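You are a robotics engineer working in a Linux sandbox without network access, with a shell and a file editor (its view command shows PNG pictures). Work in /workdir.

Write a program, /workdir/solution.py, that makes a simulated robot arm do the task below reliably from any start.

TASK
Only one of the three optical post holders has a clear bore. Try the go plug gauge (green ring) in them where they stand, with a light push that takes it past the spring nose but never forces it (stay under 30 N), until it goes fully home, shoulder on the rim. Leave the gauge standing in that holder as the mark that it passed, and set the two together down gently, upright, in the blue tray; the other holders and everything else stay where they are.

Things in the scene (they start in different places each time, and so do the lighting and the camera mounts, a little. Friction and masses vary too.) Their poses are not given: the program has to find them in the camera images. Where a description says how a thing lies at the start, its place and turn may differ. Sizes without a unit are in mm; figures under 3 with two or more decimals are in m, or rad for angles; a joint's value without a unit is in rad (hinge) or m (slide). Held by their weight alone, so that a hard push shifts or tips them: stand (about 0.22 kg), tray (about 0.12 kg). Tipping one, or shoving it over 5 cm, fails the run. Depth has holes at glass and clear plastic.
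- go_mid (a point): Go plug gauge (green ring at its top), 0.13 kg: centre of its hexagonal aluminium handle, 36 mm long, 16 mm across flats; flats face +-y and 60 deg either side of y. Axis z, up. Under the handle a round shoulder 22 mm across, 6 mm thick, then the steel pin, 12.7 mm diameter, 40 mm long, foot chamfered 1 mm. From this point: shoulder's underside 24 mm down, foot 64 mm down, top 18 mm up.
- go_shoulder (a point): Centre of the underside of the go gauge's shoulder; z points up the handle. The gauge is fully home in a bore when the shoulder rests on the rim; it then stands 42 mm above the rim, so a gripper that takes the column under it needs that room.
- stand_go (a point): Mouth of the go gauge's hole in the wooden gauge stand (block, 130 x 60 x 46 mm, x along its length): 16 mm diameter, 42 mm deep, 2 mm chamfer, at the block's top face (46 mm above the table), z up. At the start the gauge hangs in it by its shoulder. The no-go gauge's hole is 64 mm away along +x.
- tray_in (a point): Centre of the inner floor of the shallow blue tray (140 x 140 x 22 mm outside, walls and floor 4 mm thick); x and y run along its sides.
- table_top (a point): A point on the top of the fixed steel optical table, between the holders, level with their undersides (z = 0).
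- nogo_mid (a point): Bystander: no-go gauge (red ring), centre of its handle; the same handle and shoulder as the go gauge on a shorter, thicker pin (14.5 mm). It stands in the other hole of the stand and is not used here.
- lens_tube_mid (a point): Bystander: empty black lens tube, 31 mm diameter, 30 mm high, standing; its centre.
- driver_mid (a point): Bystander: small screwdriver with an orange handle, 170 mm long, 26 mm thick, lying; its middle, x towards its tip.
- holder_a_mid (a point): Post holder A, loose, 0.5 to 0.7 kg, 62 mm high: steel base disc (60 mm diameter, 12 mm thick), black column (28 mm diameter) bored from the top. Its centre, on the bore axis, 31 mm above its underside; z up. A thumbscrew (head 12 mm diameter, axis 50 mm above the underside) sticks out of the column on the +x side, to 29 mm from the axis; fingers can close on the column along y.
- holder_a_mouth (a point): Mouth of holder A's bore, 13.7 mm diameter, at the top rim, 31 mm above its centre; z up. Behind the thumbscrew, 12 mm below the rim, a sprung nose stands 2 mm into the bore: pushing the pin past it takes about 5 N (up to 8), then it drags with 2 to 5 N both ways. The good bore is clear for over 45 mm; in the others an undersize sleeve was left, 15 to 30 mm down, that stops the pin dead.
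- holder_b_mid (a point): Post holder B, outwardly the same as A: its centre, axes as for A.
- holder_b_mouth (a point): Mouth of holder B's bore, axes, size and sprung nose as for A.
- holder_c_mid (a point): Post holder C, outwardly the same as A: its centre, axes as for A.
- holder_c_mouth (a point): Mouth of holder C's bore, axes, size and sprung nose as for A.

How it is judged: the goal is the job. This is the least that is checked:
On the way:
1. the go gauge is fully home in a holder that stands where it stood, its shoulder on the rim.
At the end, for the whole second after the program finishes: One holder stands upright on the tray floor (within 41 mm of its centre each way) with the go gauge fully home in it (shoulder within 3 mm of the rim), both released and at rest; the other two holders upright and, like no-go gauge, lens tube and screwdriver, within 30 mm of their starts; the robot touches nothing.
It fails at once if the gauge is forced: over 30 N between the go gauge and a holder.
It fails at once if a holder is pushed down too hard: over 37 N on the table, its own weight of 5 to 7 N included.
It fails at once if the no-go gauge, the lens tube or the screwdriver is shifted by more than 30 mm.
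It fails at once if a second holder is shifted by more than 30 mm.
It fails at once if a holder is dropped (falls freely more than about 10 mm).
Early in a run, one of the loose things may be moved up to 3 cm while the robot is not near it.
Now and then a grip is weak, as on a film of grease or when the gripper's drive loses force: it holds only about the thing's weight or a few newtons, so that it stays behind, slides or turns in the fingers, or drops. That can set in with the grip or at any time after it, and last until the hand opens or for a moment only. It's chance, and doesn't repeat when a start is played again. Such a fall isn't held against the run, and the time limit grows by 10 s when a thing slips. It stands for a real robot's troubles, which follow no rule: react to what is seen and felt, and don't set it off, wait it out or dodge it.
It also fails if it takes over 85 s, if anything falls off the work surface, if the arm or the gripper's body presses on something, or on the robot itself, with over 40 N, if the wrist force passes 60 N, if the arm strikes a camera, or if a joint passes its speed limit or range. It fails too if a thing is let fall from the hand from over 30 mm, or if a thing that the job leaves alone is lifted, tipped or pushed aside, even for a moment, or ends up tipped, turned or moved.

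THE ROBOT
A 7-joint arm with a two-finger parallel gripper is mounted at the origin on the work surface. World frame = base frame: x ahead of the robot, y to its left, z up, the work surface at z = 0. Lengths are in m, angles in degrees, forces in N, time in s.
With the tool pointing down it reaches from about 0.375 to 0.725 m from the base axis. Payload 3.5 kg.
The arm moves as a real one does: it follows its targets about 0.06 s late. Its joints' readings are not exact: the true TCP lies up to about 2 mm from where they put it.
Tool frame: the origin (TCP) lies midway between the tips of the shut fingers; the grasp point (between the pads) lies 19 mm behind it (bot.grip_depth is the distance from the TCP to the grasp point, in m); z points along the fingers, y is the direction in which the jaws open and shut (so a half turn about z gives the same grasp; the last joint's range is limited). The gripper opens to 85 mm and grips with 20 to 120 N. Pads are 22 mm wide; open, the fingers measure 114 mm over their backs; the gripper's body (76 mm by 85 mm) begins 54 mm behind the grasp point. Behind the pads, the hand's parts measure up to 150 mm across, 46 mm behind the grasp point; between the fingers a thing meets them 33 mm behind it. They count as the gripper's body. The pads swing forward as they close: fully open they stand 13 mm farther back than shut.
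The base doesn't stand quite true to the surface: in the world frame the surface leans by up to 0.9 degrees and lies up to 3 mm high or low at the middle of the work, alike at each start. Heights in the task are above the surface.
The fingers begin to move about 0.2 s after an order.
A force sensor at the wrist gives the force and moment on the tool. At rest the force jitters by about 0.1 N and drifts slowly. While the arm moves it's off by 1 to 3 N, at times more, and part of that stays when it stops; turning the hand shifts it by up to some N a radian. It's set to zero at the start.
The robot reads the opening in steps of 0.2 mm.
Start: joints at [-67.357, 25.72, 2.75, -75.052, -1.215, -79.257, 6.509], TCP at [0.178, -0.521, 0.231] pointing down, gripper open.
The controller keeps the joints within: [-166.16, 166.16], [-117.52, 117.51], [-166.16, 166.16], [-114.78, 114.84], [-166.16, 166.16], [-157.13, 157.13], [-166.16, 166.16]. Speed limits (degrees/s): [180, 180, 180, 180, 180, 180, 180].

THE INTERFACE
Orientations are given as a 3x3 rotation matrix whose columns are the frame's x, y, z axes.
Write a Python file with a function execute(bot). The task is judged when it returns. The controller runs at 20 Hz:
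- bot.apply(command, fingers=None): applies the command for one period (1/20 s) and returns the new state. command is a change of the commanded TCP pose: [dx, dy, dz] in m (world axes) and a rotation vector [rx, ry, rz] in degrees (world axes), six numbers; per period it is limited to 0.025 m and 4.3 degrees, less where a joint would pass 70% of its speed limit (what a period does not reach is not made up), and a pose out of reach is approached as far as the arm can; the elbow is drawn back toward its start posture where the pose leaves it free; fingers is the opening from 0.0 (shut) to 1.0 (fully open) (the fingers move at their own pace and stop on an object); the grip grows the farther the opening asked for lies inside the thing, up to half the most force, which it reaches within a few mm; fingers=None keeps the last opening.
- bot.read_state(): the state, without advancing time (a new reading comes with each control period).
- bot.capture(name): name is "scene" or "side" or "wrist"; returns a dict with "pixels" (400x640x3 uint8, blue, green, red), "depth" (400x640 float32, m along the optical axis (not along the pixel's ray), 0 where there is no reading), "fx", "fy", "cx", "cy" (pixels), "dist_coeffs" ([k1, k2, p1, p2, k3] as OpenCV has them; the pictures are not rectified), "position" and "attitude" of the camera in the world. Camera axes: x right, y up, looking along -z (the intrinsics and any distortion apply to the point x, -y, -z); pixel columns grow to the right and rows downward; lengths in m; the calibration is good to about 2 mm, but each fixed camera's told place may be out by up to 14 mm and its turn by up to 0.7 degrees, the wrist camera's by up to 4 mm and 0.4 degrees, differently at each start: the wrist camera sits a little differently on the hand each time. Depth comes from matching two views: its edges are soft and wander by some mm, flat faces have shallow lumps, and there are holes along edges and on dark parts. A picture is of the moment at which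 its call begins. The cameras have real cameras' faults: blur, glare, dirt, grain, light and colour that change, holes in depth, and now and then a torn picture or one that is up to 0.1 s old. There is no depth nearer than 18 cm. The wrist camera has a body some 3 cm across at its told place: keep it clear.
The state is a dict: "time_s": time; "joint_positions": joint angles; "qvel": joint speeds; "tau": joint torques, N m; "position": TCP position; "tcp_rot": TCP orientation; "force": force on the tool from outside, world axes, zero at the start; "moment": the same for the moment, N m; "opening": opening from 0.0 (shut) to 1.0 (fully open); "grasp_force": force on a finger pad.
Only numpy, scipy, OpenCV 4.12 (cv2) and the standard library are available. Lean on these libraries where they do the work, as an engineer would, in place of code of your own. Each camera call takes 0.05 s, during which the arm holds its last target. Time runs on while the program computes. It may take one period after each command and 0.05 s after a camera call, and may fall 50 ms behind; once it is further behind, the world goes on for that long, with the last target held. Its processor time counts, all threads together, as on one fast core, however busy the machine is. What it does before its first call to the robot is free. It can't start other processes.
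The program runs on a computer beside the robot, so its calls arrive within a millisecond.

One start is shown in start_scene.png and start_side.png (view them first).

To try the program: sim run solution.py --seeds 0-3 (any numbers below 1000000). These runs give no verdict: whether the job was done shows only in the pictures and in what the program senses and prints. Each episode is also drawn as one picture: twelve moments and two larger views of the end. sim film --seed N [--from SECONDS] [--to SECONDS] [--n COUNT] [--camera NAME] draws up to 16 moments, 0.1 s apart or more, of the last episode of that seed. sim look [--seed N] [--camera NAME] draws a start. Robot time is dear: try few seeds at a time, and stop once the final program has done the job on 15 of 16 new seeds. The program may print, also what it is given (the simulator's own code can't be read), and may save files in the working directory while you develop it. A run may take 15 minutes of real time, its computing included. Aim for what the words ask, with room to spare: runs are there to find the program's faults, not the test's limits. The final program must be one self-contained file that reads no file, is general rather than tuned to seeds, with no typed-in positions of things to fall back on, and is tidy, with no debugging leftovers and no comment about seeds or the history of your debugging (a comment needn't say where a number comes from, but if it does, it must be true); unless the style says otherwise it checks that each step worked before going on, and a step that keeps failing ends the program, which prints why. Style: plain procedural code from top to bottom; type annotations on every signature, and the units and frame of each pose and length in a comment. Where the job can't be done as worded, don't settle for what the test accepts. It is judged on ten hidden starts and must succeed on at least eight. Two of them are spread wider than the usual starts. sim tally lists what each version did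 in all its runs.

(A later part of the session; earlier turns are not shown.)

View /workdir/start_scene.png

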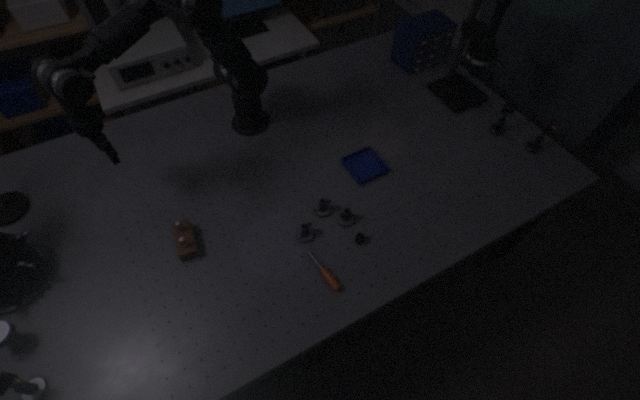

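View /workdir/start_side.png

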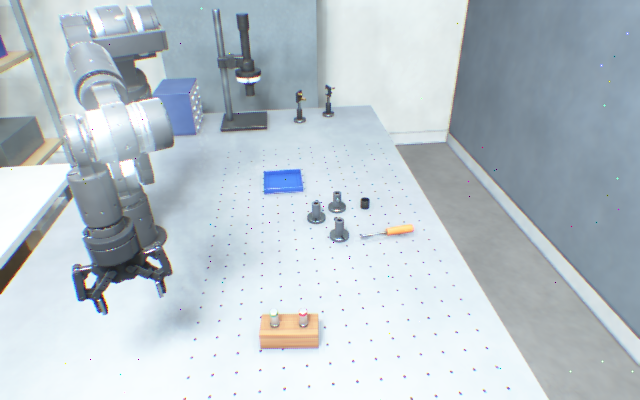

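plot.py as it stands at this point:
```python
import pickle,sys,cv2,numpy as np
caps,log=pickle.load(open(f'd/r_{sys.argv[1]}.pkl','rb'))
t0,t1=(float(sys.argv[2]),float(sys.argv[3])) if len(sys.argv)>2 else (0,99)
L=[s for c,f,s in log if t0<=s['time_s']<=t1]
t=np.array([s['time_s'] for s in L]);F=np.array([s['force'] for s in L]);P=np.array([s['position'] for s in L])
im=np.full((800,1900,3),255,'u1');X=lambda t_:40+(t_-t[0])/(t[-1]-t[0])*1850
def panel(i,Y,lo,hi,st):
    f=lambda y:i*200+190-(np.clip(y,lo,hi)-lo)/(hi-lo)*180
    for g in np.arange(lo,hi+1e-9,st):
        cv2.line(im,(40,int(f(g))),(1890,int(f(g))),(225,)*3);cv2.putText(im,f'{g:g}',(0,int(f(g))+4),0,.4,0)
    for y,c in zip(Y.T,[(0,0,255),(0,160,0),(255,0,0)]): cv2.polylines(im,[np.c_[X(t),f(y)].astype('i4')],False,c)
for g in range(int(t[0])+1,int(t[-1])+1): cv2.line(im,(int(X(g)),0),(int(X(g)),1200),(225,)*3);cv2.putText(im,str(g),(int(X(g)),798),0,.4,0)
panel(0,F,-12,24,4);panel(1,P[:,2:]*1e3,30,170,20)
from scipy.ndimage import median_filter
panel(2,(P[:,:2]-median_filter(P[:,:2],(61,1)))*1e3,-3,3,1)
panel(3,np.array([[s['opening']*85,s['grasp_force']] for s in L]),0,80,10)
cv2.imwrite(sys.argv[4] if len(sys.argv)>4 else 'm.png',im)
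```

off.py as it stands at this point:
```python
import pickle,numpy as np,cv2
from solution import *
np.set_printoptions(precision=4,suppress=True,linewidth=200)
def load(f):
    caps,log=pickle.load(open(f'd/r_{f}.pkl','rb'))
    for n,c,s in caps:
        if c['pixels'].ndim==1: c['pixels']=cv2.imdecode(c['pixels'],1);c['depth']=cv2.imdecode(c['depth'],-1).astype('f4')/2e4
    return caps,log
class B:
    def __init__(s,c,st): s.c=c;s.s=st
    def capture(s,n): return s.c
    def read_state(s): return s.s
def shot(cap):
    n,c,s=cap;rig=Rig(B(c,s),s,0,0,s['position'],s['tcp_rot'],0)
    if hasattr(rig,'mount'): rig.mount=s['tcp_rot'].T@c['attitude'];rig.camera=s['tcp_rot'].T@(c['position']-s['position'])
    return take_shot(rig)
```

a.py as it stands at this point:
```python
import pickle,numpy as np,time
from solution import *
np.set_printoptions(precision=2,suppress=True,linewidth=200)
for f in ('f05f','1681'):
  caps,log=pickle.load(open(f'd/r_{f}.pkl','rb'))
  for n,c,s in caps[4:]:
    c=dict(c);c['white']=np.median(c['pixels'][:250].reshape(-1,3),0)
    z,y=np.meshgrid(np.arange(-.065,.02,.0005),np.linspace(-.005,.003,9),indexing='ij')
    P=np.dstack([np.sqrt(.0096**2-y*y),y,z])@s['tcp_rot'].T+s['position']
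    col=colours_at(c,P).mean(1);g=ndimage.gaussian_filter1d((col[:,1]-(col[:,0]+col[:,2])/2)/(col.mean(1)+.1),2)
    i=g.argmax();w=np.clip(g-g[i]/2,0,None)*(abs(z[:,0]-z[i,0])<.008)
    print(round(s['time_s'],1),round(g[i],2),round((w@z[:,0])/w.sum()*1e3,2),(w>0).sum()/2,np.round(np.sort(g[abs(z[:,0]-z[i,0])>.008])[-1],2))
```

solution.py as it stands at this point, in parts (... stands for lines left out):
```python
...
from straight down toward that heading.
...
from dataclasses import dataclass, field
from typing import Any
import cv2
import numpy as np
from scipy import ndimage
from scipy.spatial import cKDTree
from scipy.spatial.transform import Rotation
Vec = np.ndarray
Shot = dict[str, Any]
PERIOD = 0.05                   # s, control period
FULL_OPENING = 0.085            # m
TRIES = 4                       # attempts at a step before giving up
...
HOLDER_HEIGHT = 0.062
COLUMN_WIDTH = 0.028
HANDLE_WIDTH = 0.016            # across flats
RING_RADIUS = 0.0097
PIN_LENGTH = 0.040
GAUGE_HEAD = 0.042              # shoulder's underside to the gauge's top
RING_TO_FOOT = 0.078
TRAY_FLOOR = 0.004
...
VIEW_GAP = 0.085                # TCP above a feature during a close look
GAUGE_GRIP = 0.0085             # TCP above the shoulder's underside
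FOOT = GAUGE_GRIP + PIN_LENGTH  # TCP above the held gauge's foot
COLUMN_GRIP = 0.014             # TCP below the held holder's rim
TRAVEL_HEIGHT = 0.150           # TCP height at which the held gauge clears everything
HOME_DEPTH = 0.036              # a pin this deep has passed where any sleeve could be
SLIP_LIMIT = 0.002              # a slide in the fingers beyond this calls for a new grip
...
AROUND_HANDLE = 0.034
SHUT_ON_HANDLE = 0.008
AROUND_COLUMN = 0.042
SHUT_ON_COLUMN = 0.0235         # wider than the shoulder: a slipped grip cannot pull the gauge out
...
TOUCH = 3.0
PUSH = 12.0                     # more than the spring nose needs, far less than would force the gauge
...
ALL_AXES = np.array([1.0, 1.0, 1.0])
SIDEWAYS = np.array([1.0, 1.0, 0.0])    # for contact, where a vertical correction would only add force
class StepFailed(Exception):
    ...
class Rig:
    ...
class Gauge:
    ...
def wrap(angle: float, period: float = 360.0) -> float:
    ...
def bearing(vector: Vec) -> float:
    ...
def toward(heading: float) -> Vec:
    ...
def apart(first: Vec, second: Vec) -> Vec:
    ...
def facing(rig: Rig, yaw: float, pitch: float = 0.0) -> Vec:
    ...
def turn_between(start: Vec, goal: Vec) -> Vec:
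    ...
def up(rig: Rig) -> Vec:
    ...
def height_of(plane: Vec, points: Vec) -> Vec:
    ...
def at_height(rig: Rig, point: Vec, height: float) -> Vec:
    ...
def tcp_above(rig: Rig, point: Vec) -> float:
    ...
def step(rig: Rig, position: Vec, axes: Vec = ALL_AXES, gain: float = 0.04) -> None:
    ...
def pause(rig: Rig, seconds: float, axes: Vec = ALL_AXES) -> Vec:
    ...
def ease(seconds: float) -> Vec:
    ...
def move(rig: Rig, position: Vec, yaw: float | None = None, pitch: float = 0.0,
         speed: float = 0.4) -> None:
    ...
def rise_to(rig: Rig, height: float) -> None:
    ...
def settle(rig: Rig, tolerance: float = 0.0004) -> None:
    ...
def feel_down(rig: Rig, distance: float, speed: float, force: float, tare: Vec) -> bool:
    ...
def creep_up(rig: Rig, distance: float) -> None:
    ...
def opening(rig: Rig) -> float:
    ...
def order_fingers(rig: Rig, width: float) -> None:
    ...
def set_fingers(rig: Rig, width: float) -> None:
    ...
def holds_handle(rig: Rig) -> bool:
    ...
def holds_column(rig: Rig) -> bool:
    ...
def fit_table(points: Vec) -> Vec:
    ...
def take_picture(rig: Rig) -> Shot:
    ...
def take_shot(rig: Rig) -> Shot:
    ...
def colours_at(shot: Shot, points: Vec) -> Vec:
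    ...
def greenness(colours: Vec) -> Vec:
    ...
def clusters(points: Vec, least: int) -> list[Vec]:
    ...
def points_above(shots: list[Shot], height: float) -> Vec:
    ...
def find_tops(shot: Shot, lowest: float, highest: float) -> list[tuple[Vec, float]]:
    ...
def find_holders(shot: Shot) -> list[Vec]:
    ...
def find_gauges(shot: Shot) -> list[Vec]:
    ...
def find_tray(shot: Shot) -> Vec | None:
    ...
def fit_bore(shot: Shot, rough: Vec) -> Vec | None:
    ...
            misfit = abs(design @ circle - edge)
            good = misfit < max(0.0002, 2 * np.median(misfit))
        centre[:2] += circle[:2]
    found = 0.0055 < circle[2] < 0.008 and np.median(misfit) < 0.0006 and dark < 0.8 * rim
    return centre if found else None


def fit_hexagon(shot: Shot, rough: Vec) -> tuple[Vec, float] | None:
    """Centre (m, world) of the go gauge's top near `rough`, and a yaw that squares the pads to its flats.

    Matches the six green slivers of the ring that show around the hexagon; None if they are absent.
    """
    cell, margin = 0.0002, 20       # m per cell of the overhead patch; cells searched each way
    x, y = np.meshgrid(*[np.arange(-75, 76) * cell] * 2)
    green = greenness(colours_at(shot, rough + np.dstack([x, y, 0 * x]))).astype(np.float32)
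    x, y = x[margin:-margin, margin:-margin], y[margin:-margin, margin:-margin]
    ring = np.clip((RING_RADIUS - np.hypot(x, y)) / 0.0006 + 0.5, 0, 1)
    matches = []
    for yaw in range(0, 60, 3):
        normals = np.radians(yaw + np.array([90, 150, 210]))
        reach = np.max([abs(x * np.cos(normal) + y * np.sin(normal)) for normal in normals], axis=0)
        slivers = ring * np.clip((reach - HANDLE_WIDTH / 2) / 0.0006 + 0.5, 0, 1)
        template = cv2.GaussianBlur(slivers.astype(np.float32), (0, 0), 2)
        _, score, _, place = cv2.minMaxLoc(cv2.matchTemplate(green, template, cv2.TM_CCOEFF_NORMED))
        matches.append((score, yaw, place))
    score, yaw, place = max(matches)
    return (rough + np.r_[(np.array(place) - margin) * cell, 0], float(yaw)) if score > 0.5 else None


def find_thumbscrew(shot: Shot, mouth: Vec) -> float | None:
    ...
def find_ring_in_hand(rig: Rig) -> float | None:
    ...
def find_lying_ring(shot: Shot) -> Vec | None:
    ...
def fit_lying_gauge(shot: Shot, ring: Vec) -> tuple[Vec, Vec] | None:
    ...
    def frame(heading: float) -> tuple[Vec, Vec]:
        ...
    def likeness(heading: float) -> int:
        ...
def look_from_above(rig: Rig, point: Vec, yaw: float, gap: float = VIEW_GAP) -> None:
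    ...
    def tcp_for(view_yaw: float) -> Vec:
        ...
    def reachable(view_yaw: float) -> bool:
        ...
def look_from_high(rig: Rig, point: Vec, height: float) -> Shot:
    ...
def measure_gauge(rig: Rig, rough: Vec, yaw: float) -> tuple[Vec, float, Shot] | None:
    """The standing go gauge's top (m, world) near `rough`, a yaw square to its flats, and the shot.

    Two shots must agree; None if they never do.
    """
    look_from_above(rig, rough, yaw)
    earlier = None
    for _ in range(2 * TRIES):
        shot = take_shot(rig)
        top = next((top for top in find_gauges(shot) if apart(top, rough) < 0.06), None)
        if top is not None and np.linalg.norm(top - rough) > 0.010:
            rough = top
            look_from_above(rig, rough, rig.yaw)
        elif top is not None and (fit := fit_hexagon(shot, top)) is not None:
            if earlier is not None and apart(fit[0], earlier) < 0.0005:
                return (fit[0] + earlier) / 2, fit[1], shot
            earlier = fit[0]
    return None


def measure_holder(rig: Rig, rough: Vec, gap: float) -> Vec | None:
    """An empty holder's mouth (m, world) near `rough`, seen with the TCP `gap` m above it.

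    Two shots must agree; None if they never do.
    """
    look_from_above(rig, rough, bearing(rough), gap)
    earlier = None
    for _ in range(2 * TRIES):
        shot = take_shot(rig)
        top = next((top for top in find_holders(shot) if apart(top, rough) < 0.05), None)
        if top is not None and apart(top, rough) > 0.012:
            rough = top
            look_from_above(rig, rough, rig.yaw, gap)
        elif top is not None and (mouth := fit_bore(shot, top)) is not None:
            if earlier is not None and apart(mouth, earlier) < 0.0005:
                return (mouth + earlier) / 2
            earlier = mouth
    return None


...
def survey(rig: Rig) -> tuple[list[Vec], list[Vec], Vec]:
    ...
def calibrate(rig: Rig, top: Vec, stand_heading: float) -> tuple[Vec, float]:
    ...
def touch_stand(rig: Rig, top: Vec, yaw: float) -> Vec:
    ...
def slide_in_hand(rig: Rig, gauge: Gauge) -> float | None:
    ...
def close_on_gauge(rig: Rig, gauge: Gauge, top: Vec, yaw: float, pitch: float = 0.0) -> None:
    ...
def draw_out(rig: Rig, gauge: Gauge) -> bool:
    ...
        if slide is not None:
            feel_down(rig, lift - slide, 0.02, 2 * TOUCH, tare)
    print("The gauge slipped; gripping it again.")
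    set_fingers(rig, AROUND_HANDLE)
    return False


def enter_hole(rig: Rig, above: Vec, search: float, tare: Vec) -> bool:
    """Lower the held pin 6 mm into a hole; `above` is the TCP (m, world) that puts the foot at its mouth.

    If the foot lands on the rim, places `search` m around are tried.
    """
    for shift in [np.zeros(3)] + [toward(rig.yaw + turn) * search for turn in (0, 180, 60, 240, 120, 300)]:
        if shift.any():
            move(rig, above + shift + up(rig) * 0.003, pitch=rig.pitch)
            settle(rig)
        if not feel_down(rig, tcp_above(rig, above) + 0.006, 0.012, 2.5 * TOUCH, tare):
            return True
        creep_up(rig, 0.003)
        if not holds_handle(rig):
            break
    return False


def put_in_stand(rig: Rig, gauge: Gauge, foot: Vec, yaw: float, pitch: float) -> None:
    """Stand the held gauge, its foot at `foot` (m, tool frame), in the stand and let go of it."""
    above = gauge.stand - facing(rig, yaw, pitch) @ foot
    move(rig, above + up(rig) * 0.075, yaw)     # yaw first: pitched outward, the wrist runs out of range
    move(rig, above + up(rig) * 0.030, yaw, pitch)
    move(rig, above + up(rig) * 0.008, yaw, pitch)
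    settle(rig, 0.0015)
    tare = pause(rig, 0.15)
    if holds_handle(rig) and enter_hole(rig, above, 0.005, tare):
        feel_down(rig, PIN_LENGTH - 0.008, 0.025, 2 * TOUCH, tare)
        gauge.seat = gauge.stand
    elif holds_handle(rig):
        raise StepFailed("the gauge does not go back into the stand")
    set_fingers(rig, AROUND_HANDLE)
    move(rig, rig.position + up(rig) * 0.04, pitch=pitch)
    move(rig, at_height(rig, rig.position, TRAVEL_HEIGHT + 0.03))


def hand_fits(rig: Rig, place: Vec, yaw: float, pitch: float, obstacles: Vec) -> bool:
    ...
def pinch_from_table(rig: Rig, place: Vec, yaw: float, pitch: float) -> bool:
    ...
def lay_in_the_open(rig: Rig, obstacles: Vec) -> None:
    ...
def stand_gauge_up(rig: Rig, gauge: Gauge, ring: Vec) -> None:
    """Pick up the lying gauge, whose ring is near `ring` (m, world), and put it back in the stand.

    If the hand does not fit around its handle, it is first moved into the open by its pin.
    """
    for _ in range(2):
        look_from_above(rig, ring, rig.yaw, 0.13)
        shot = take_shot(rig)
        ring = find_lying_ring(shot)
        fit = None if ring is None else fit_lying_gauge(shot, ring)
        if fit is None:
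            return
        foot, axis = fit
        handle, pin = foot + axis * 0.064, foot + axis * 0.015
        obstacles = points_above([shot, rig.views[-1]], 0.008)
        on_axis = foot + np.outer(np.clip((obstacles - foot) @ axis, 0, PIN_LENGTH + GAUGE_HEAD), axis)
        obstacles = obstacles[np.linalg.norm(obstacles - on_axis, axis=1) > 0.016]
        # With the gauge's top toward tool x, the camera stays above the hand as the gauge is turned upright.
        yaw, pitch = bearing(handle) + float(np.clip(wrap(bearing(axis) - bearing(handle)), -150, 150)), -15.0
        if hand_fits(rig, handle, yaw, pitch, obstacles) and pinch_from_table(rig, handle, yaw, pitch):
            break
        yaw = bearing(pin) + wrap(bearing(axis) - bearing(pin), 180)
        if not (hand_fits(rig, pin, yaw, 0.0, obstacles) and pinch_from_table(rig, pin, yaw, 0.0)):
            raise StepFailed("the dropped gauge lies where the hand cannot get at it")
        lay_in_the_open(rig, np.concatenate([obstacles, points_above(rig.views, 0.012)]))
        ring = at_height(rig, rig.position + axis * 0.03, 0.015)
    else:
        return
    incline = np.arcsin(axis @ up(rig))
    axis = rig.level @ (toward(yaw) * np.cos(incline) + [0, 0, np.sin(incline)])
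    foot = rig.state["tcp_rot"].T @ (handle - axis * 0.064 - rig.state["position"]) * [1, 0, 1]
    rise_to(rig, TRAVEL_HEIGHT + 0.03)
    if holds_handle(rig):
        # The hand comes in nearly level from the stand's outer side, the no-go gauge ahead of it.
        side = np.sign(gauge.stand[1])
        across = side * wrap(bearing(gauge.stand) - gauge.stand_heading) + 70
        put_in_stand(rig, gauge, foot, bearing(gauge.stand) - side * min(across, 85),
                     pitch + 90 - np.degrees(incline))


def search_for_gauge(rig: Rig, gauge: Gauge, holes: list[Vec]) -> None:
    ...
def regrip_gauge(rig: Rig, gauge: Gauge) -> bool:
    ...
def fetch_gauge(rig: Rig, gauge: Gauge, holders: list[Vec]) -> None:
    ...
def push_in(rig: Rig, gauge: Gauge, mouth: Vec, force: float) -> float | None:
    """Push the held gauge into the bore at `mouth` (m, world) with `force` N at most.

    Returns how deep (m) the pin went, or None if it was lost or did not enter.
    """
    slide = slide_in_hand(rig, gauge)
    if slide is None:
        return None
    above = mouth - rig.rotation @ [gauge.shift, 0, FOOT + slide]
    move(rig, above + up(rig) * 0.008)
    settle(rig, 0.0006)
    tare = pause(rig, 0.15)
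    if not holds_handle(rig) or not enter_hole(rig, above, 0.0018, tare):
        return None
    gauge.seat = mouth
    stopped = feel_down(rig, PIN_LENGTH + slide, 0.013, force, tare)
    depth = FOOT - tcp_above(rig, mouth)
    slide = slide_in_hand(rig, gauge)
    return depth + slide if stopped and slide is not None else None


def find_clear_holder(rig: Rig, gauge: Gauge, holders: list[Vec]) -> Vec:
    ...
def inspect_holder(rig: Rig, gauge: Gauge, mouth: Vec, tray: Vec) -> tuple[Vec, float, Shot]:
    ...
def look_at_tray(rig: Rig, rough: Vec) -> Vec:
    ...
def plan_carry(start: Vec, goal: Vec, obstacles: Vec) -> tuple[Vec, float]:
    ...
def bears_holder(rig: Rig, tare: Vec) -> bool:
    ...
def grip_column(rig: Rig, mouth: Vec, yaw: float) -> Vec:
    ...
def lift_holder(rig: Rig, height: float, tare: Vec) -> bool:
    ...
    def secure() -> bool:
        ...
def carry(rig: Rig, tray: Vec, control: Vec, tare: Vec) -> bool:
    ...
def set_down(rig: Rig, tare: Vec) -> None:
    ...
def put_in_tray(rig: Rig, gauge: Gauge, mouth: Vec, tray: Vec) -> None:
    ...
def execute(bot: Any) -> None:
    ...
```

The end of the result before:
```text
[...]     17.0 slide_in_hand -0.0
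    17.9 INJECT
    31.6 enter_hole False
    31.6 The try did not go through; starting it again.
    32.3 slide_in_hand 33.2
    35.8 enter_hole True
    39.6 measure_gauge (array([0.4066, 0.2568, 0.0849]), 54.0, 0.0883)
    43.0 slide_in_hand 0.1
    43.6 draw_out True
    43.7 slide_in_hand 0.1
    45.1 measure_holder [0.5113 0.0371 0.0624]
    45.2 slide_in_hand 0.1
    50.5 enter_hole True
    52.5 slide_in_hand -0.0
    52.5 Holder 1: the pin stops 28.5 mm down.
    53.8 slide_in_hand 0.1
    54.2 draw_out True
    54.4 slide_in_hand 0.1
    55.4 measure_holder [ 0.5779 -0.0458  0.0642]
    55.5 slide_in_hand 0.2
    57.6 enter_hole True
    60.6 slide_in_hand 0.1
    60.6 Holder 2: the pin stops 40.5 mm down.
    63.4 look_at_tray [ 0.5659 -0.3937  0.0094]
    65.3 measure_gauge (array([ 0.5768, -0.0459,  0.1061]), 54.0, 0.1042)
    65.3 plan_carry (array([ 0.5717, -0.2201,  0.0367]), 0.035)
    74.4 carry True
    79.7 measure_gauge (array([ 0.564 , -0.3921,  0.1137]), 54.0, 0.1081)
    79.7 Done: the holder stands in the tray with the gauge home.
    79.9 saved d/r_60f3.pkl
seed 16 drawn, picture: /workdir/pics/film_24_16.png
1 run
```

```bash
cd /workdir; python3 plot.py 60f3 41 61 a.png;python3 plot.py 9ee0 19 41 b.png; python3 -c "
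from off import *
cv2.imwrite('m.png',np.vstack([cv2.imread('a.png'),cv2.imread('b.png')]))
ims=[]
for f in ('60f3','9ee0','5ee7','cc88','648f','da50','b077'):
  caps,log=load(f);last=None
  for c in caps[6:]:
    if not 12<c[2]['opening']*85<20 or c[2]['position'][2]<.135: continue
    s=shot(c);H=[h for h in find_holders(s) if apart(h,s['position'])<.012]
    if H and (last is None or c[2]['time_s']>last+3):
      last=c[2]['time_s'];m=fit_bore(s,H[0]);x,y=np.meshgrid(*[np.arange(-110,111)*.00015]*2)
      im=colours_at(s,m+np.dstack([x,y,0*x]));im=(np.clip(im/1.3,0,1)**.7*255).astype('u1').copy()
      for r in (6.85,14): 
        for a in range(0,360,30): cv2.ellipse(im,(110,110),(round(r/.15),)*2,0,a,a+8,(0,0,255))
      cv2.putText(im,f'{f} {last:.0f}',(2,12),0,.45,(0,255,255));ims.append(im)
ims+=[ims[0]*0]*(-len(ims)%5)
cv2.imwrite('m2.png',cv2.resize(np.vstack([np.hstack(ims[i:i+5]) for i in range(0,len(ims),5)]),None,fx=1.6,fy=1.6))
"
```

View /workdir/m.png

View /workdir/m2.png

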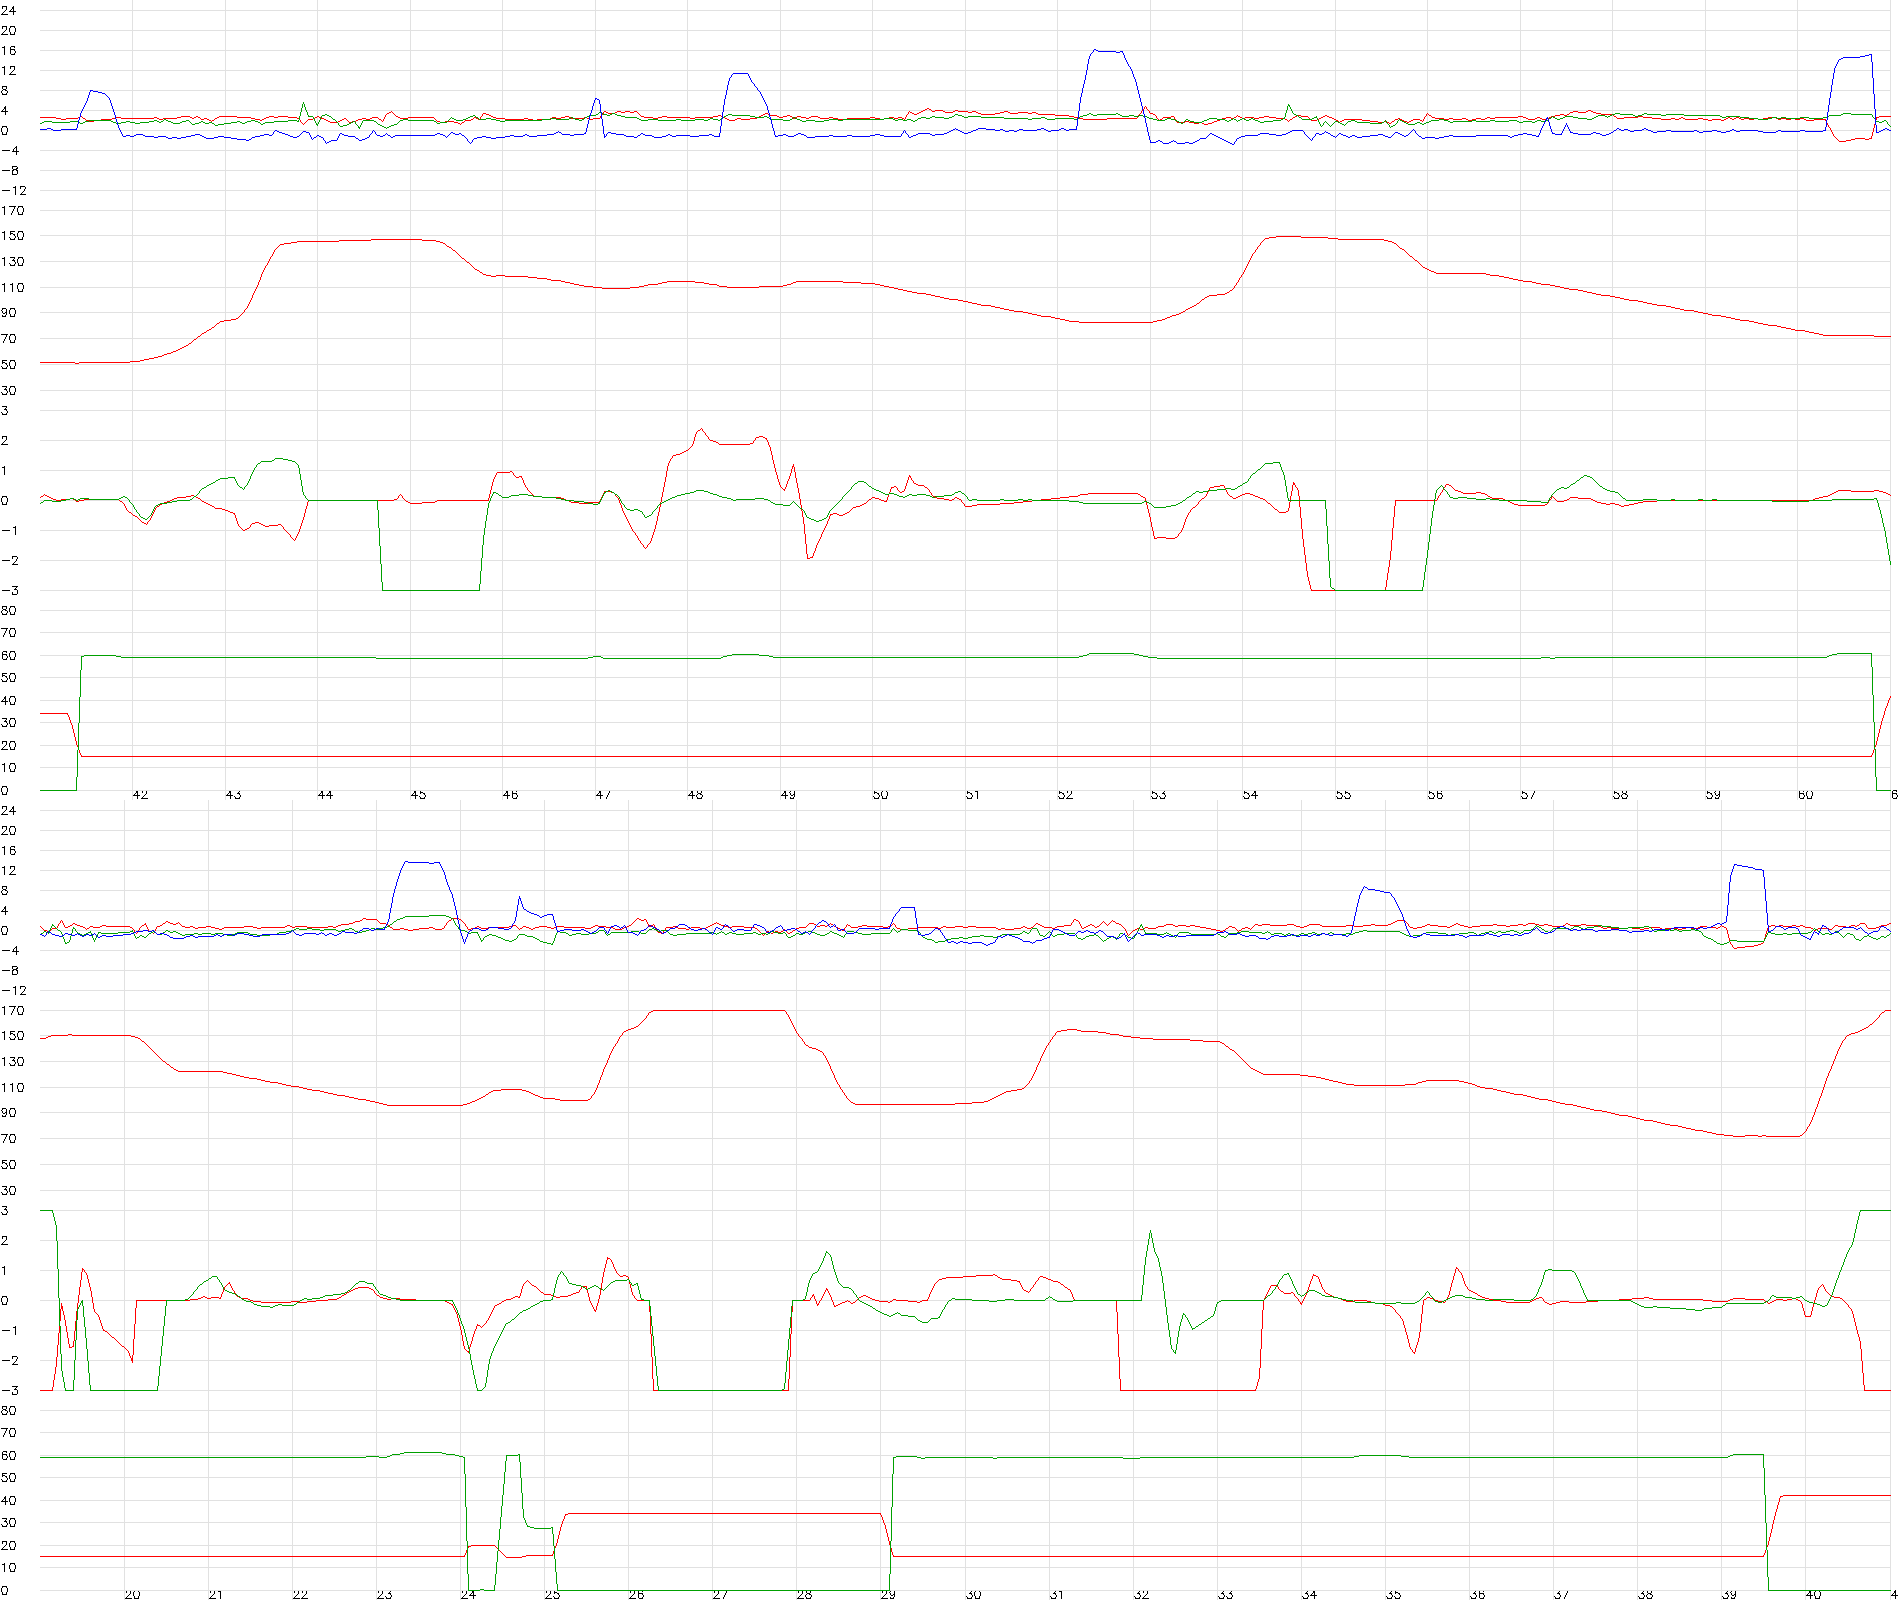

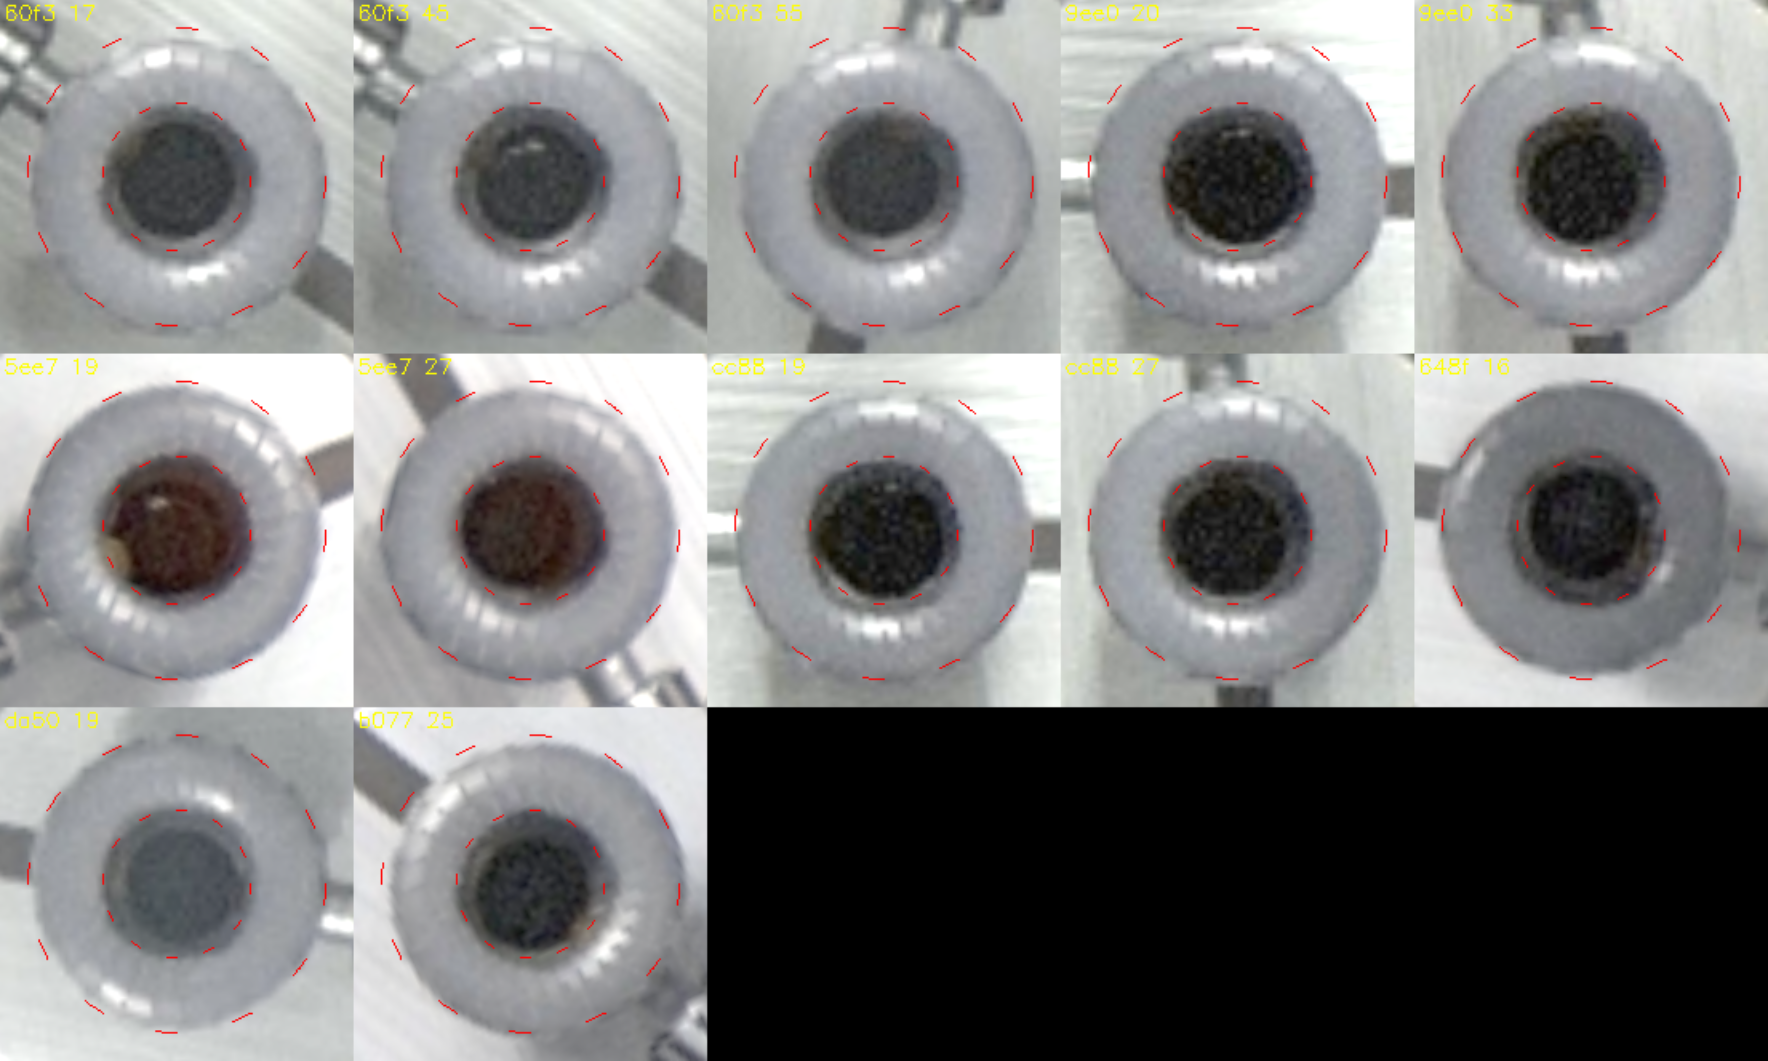

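```bash
cd /workdir; cat > ed5.py <<'E'
exec(open('ed.py').read())
rep('''def fit_hexagon(''','''def fit_column(shot: Shot, bore: Vec) -> Vec:
    """Refine a bore's centre (m, world) on the column's outline, which side light does not shift."""
    cell, margin = 0.00015, 12      # m per cell of the overhead patch; cells searched each way
    x, y = np.meshgrid(*[np.arange(-115, 116) * cell] * 2)
    patch = cv2.GaussianBlur(colours_at(shot, bore + np.dstack([x, y, 0 * x])).astype(np.float32), (0, 0), 2)
    angles = np.radians(np.arange(0, 360, 4))
    shifts = np.mgrid[-margin:margin + 1, -margin:margin + 1].reshape(2, -1, 1)

    def circles(radius: float) -> Vec:
        """The patch's colours around a circle of `radius` m about each shifted centre."""
        columns, rows = 115 + shifts + radius / cell * np.array([np.cos(angles), np.sin(angles)])[:, None]
        return cv2.remap(patch, columns.astype(np.float32), rows.astype(np.float32), cv2.INTER_LINEAR)

    rings = np.array([circles(COLUMN_WIDTH / 2 + 0.0002 * index) for index in range(-4, 4)])
    contrast = np.sqrt(np.linalg.norm(rings[3:] - rings[:-3], axis=3)).mean(axis=2).max(axis=0)
    return bore + np.r_[shifts[:, contrast.argmax(), 0] * cell, 0]


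def fit_hexagon(''')
rep('''is not None:
            if earlier is not None and apart(mouth, earlier)''','''is not None:
            mouth = fit_column(shot, mouth)
            if earlier is not None and apart(mouth, earlier)''')
a=s.index('def enter_hole');b=s.index('def put_in_stand')
s=s[:a]+'''def enter_hole(rig: Rig, gauge: Gauge, above: Vec, search: float, tare: Vec) -> bool:
    """Lower the held pin 6 mm into a hole; `above` is the TCP (m, world) that puts the foot at its mouth.

    If the foot lands on the rim, places `search` m around are tried.
    """
    slide = slide_in_hand(rig, gauge) or 0.0
    for shift in [np.zeros(3)] + [toward(rig.yaw + turn) * search for turn in (0, 180, 60, 240, 120, 300)]:
        if shift.any():
            creep_up(rig, 0.003)
            move(rig, above + shift + up(rig) * 0.003, pitch=rig.pitch)
            settle(rig)
        if not feel_down(rig, tcp_above(rig, above) + 0.006, 0.012, 3 * TOUCH, tare):
            return True
        now = slide_in_hand(rig, gauge)
        if now is None:
            return False
        if now - slide - tcp_above(rig, above) > 0.005:     # it has slid down into the hole
            return True
    return False


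'''+s[b:]
rep("enter_hole(rig, above,","enter_hole(rig, gauge, above,",2)
rep('''    incline = np.arcsin''','''    gauge.ring = None       # held crosswise, the ring tells nothing about slip
    incline = np.arcsin''')
open('solution.py','w').write(s)
E
python3 ed5.py; cat > a.py <<'E'
from off import *
import time
ims=[]
for f in ('60f3','9ee0','5ee7','648f','da50','b077','f05f','1681','5b45'):
  caps,log=load(f);last=None
  for c in caps[6:]:
    if not 12<c[2]['opening']*85<20 or c[2]['position'][2]<.135: continue
    s=shot(c);H=[h for h in find_holders(s) if apart(h,s['position'])<.012]
    if not H: continue
    m0=fit_bore(s,H[0]);t=time.process_time();m=fit_column(s,m0);print(f,round(c[2]['time_s'],1),(m-m0)*1e3,m*1e3,round(time.process_time()-t,3))
    if (last is None or c[2]['time_s']>last+3):
      last=c[2]['time_s'];x,y=np.meshgrid(*[np.arange(-110,111)*.00015]*2)
      im=colours_at(s,m+np.dstack([x,y,0*x]));im=(np.clip(im/1.3,0,1)**.7*255).astype('u1').copy()
      for r in (6.85,14): 
        for a in range(0,360,30): cv2.ellipse(im,(110,110),(round(r/.15),)*2,0,a,a+8,(0,0,255))
      cv2.putText(im,f'{f} {last:.0f}',(2,12),0,.45,(0,255,255));ims.append(im)
ims+=[ims[0]*0]*(-len(ims)%6)
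cv2.imwrite('m2.png',cv2.resize(np.vstack([np.hstack(ims[i:i+6]) for i in range(0,len(ims),6)]),None,fx=1.45,fy=1.45))
E
python3 a.py
```

View /workdir/m2.png

```text
60f3 16.8 [0.15 1.05 0.  ] [507.8091  40.9958  62.8199] 0.027
60f3 16.9 [0.6  1.05 0.  ] [508.0244  40.9825  62.8591] 0.034
60f3 16.9 [0.   1.05 0.  ] [507.9154  41.0082  62.7458] 0.02
60f3 16.9 [0.15 0.45 0.  ] [507.8665  40.86    62.9218] 0.021
60f3 45.0 [0.3 0.9 0. ] [508.4616  39.1842  62.7992] 0.022
60f3 45.0 [0.45 1.05 0.  ] [508.4875  39.3126  62.8675] 0.019
60f3 45.1 [-0.3   0.75  0.  ] [508.3007  39.2052  62.9303] 0.025
60f3 45.1 [0.3 0.9 0. ] [508.4085  39.2875  62.8703] 0.022
60f3 55.2 [0.45 1.2  0.  ] [575.0453 -42.9453  64.6683] 0.02
60f3 55.3 [0.15 1.05 0.  ] [574.9853 -43.0284  64.6187] 0.022
60f3 55.4 [-0.15  0.9   0.  ] [574.9664 -43.0934  64.6221] 0.022
60f3 55.4 [0.45 1.2  0.  ] [574.9452 -43.0006  64.5777] 0.021
9ee0 19.8 [0.15 0.9  0.  ] [656.1921 -78.2336  66.8957] 0.021
9ee0 19.9 [0.  0.9 0. ] [656.1567 -78.3515  66.9352] 0.021
9ee0 19.9 [0.15 0.9  0.  ] [656.0718 -78.2196  66.9021] 0.022
9ee0 19.9 [0.15 1.05 0.  ] [656.0728 -78.1787  66.8458] 0.021
9ee0 32.7 [-0.15  0.75  0.  ] [549.8279  22.2316  64.4413] 0.021
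9ee0 32.8 [0.15 0.75 0.  ] [549.8571  22.3143  64.3254] 0.021
9ee0 32.8 [-0.15  0.6   0.  ] [549.9416  22.3139  64.4279] 0.02
9ee0 32.9 [0.   0.75 0.  ] [549.8463  22.2407  64.2696] 0.02
5ee7 18.6 [-0.45  0.3   0.  ] [433.242  -77.6701  63.9474] 0.022
5ee7 18.6 [-0.3  0.3  0. ] [433.2969 -77.7041  63.9128] 0.022
5ee7 18.7 [-0.15  0.3   0.  ] [433.4067 -77.7168  63.806 ] 0.022
5ee7 18.7 [-0.3  0.3  0. ] [433.3388 -77.7509  63.8651] 0.022
5ee7 26.6 [-0.15  0.6   0.  ] [485.3561 117.1107  62.796 ] 0.022
5ee7 26.7 [-0.15  0.45  0.  ] [485.3989 116.9325  62.8349] 0.021
5ee7 26.7 [-0.45  0.45  0.  ] [485.2606 117.167   62.8229] 0.021
5ee7 26.8 [-0.3  0.6  0. ] [485.3553 117.2057  62.7973] 0.02
648f 16.3 [-0.6  -0.15  0.  ] [545.3838  91.267   60.4636] 0.018
648f 16.4 [-0.15  0.75  0.  ] [545.4076  91.2397  60.4501] 0.018
648f 16.4 [-0.3  0.3  0. ] [545.4581  91.2616  60.4447] 0.018
648f 16.5 [-0.3   0.45  0.  ] [545.3988  91.2643  60.4542] 0.019
648f 16.5 [-0.15  0.45  0.  ] [545.3328  91.2328  60.426 ] 0.019
da50 18.9 [ 0.3 -0.3  0. ] [639.1331 -61.3788  65.8466] 0.015
da50 19.0 [ 0.45 -0.6   0.  ] [639.196  -61.6847  65.8863] 0.016
da50 19.0 [ 0.3 -0.3  0. ] [639.1306 -61.4703  65.8916] 0.015
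da50 19.1 [ 0.45 -0.6   0.  ] [639.0626 -61.337   65.7698] 0.015
b077 25.2 [0.75 0.6  0.  ] [ 422.3784 -198.0954   63.1079] 0.015
b077 25.2 [0.9 0.6 0. ] [ 422.396  -198.0873   63.0327] 0.015
b077 25.3 [0.6 0.6 0. ] [ 422.3796 -198.1505   63.0905] 0.016
b077 25.4 [0.75 0.75 0.  ] [ 422.3291 -198.0868   63.1088] 0.015
f05f 18.8 [ 0.3  -1.05  0.  ] [510.5596 -98.8967  61.3728] 0.018
f05f 26.9 [ 0.3 -0.6  0. ] [658.1679 -10.9129  62.555 ] 0.017
1681 16.7 [0.15 0.15 0.  ] [502.5232 171.7636  62.8158] 0.018
1681 24.6 [0.6  0.45 0.  ] [621.1415 128.1617  65.0181] 0.018
1681 34.3 [0.3 0.  0. ] [510.2463 -22.3593  64.9695] 0.017
5b45 19.2 [ 0.75 -0.75  0.  ] [ 584.1483 -137.5946   62.4753] 0.018
5b45 19.3 [ 0.75 -0.75  0.  ] [ 584.028  -137.6373   62.4342] 0.017
5b45 19.3 [ 0.75 -0.75  0.  ] [ 584.0465 -137.5839   62.502 ] 0.018
5b45 19.4 [ 0.9  -0.45  0.  ] [ 584.0858 -137.5493   62.5485] 0.019
5b45 27.3 [ 1.2 -0.9  0. ] [677.942  -33.9229  62.7111] 0.018
5b45 27.4 [ 1.05 -0.75  0.  ] [677.9731 -33.8824  62.8265] 0.018
5b45 27.4 [ 0.6 -0.3  0. ] [677.8856 -33.8274  62.7617] 0.016
5b45 27.5 [ 0.6  -0.45  0.  ] [677.8357 -33.8928  62.7466] 0.017
```

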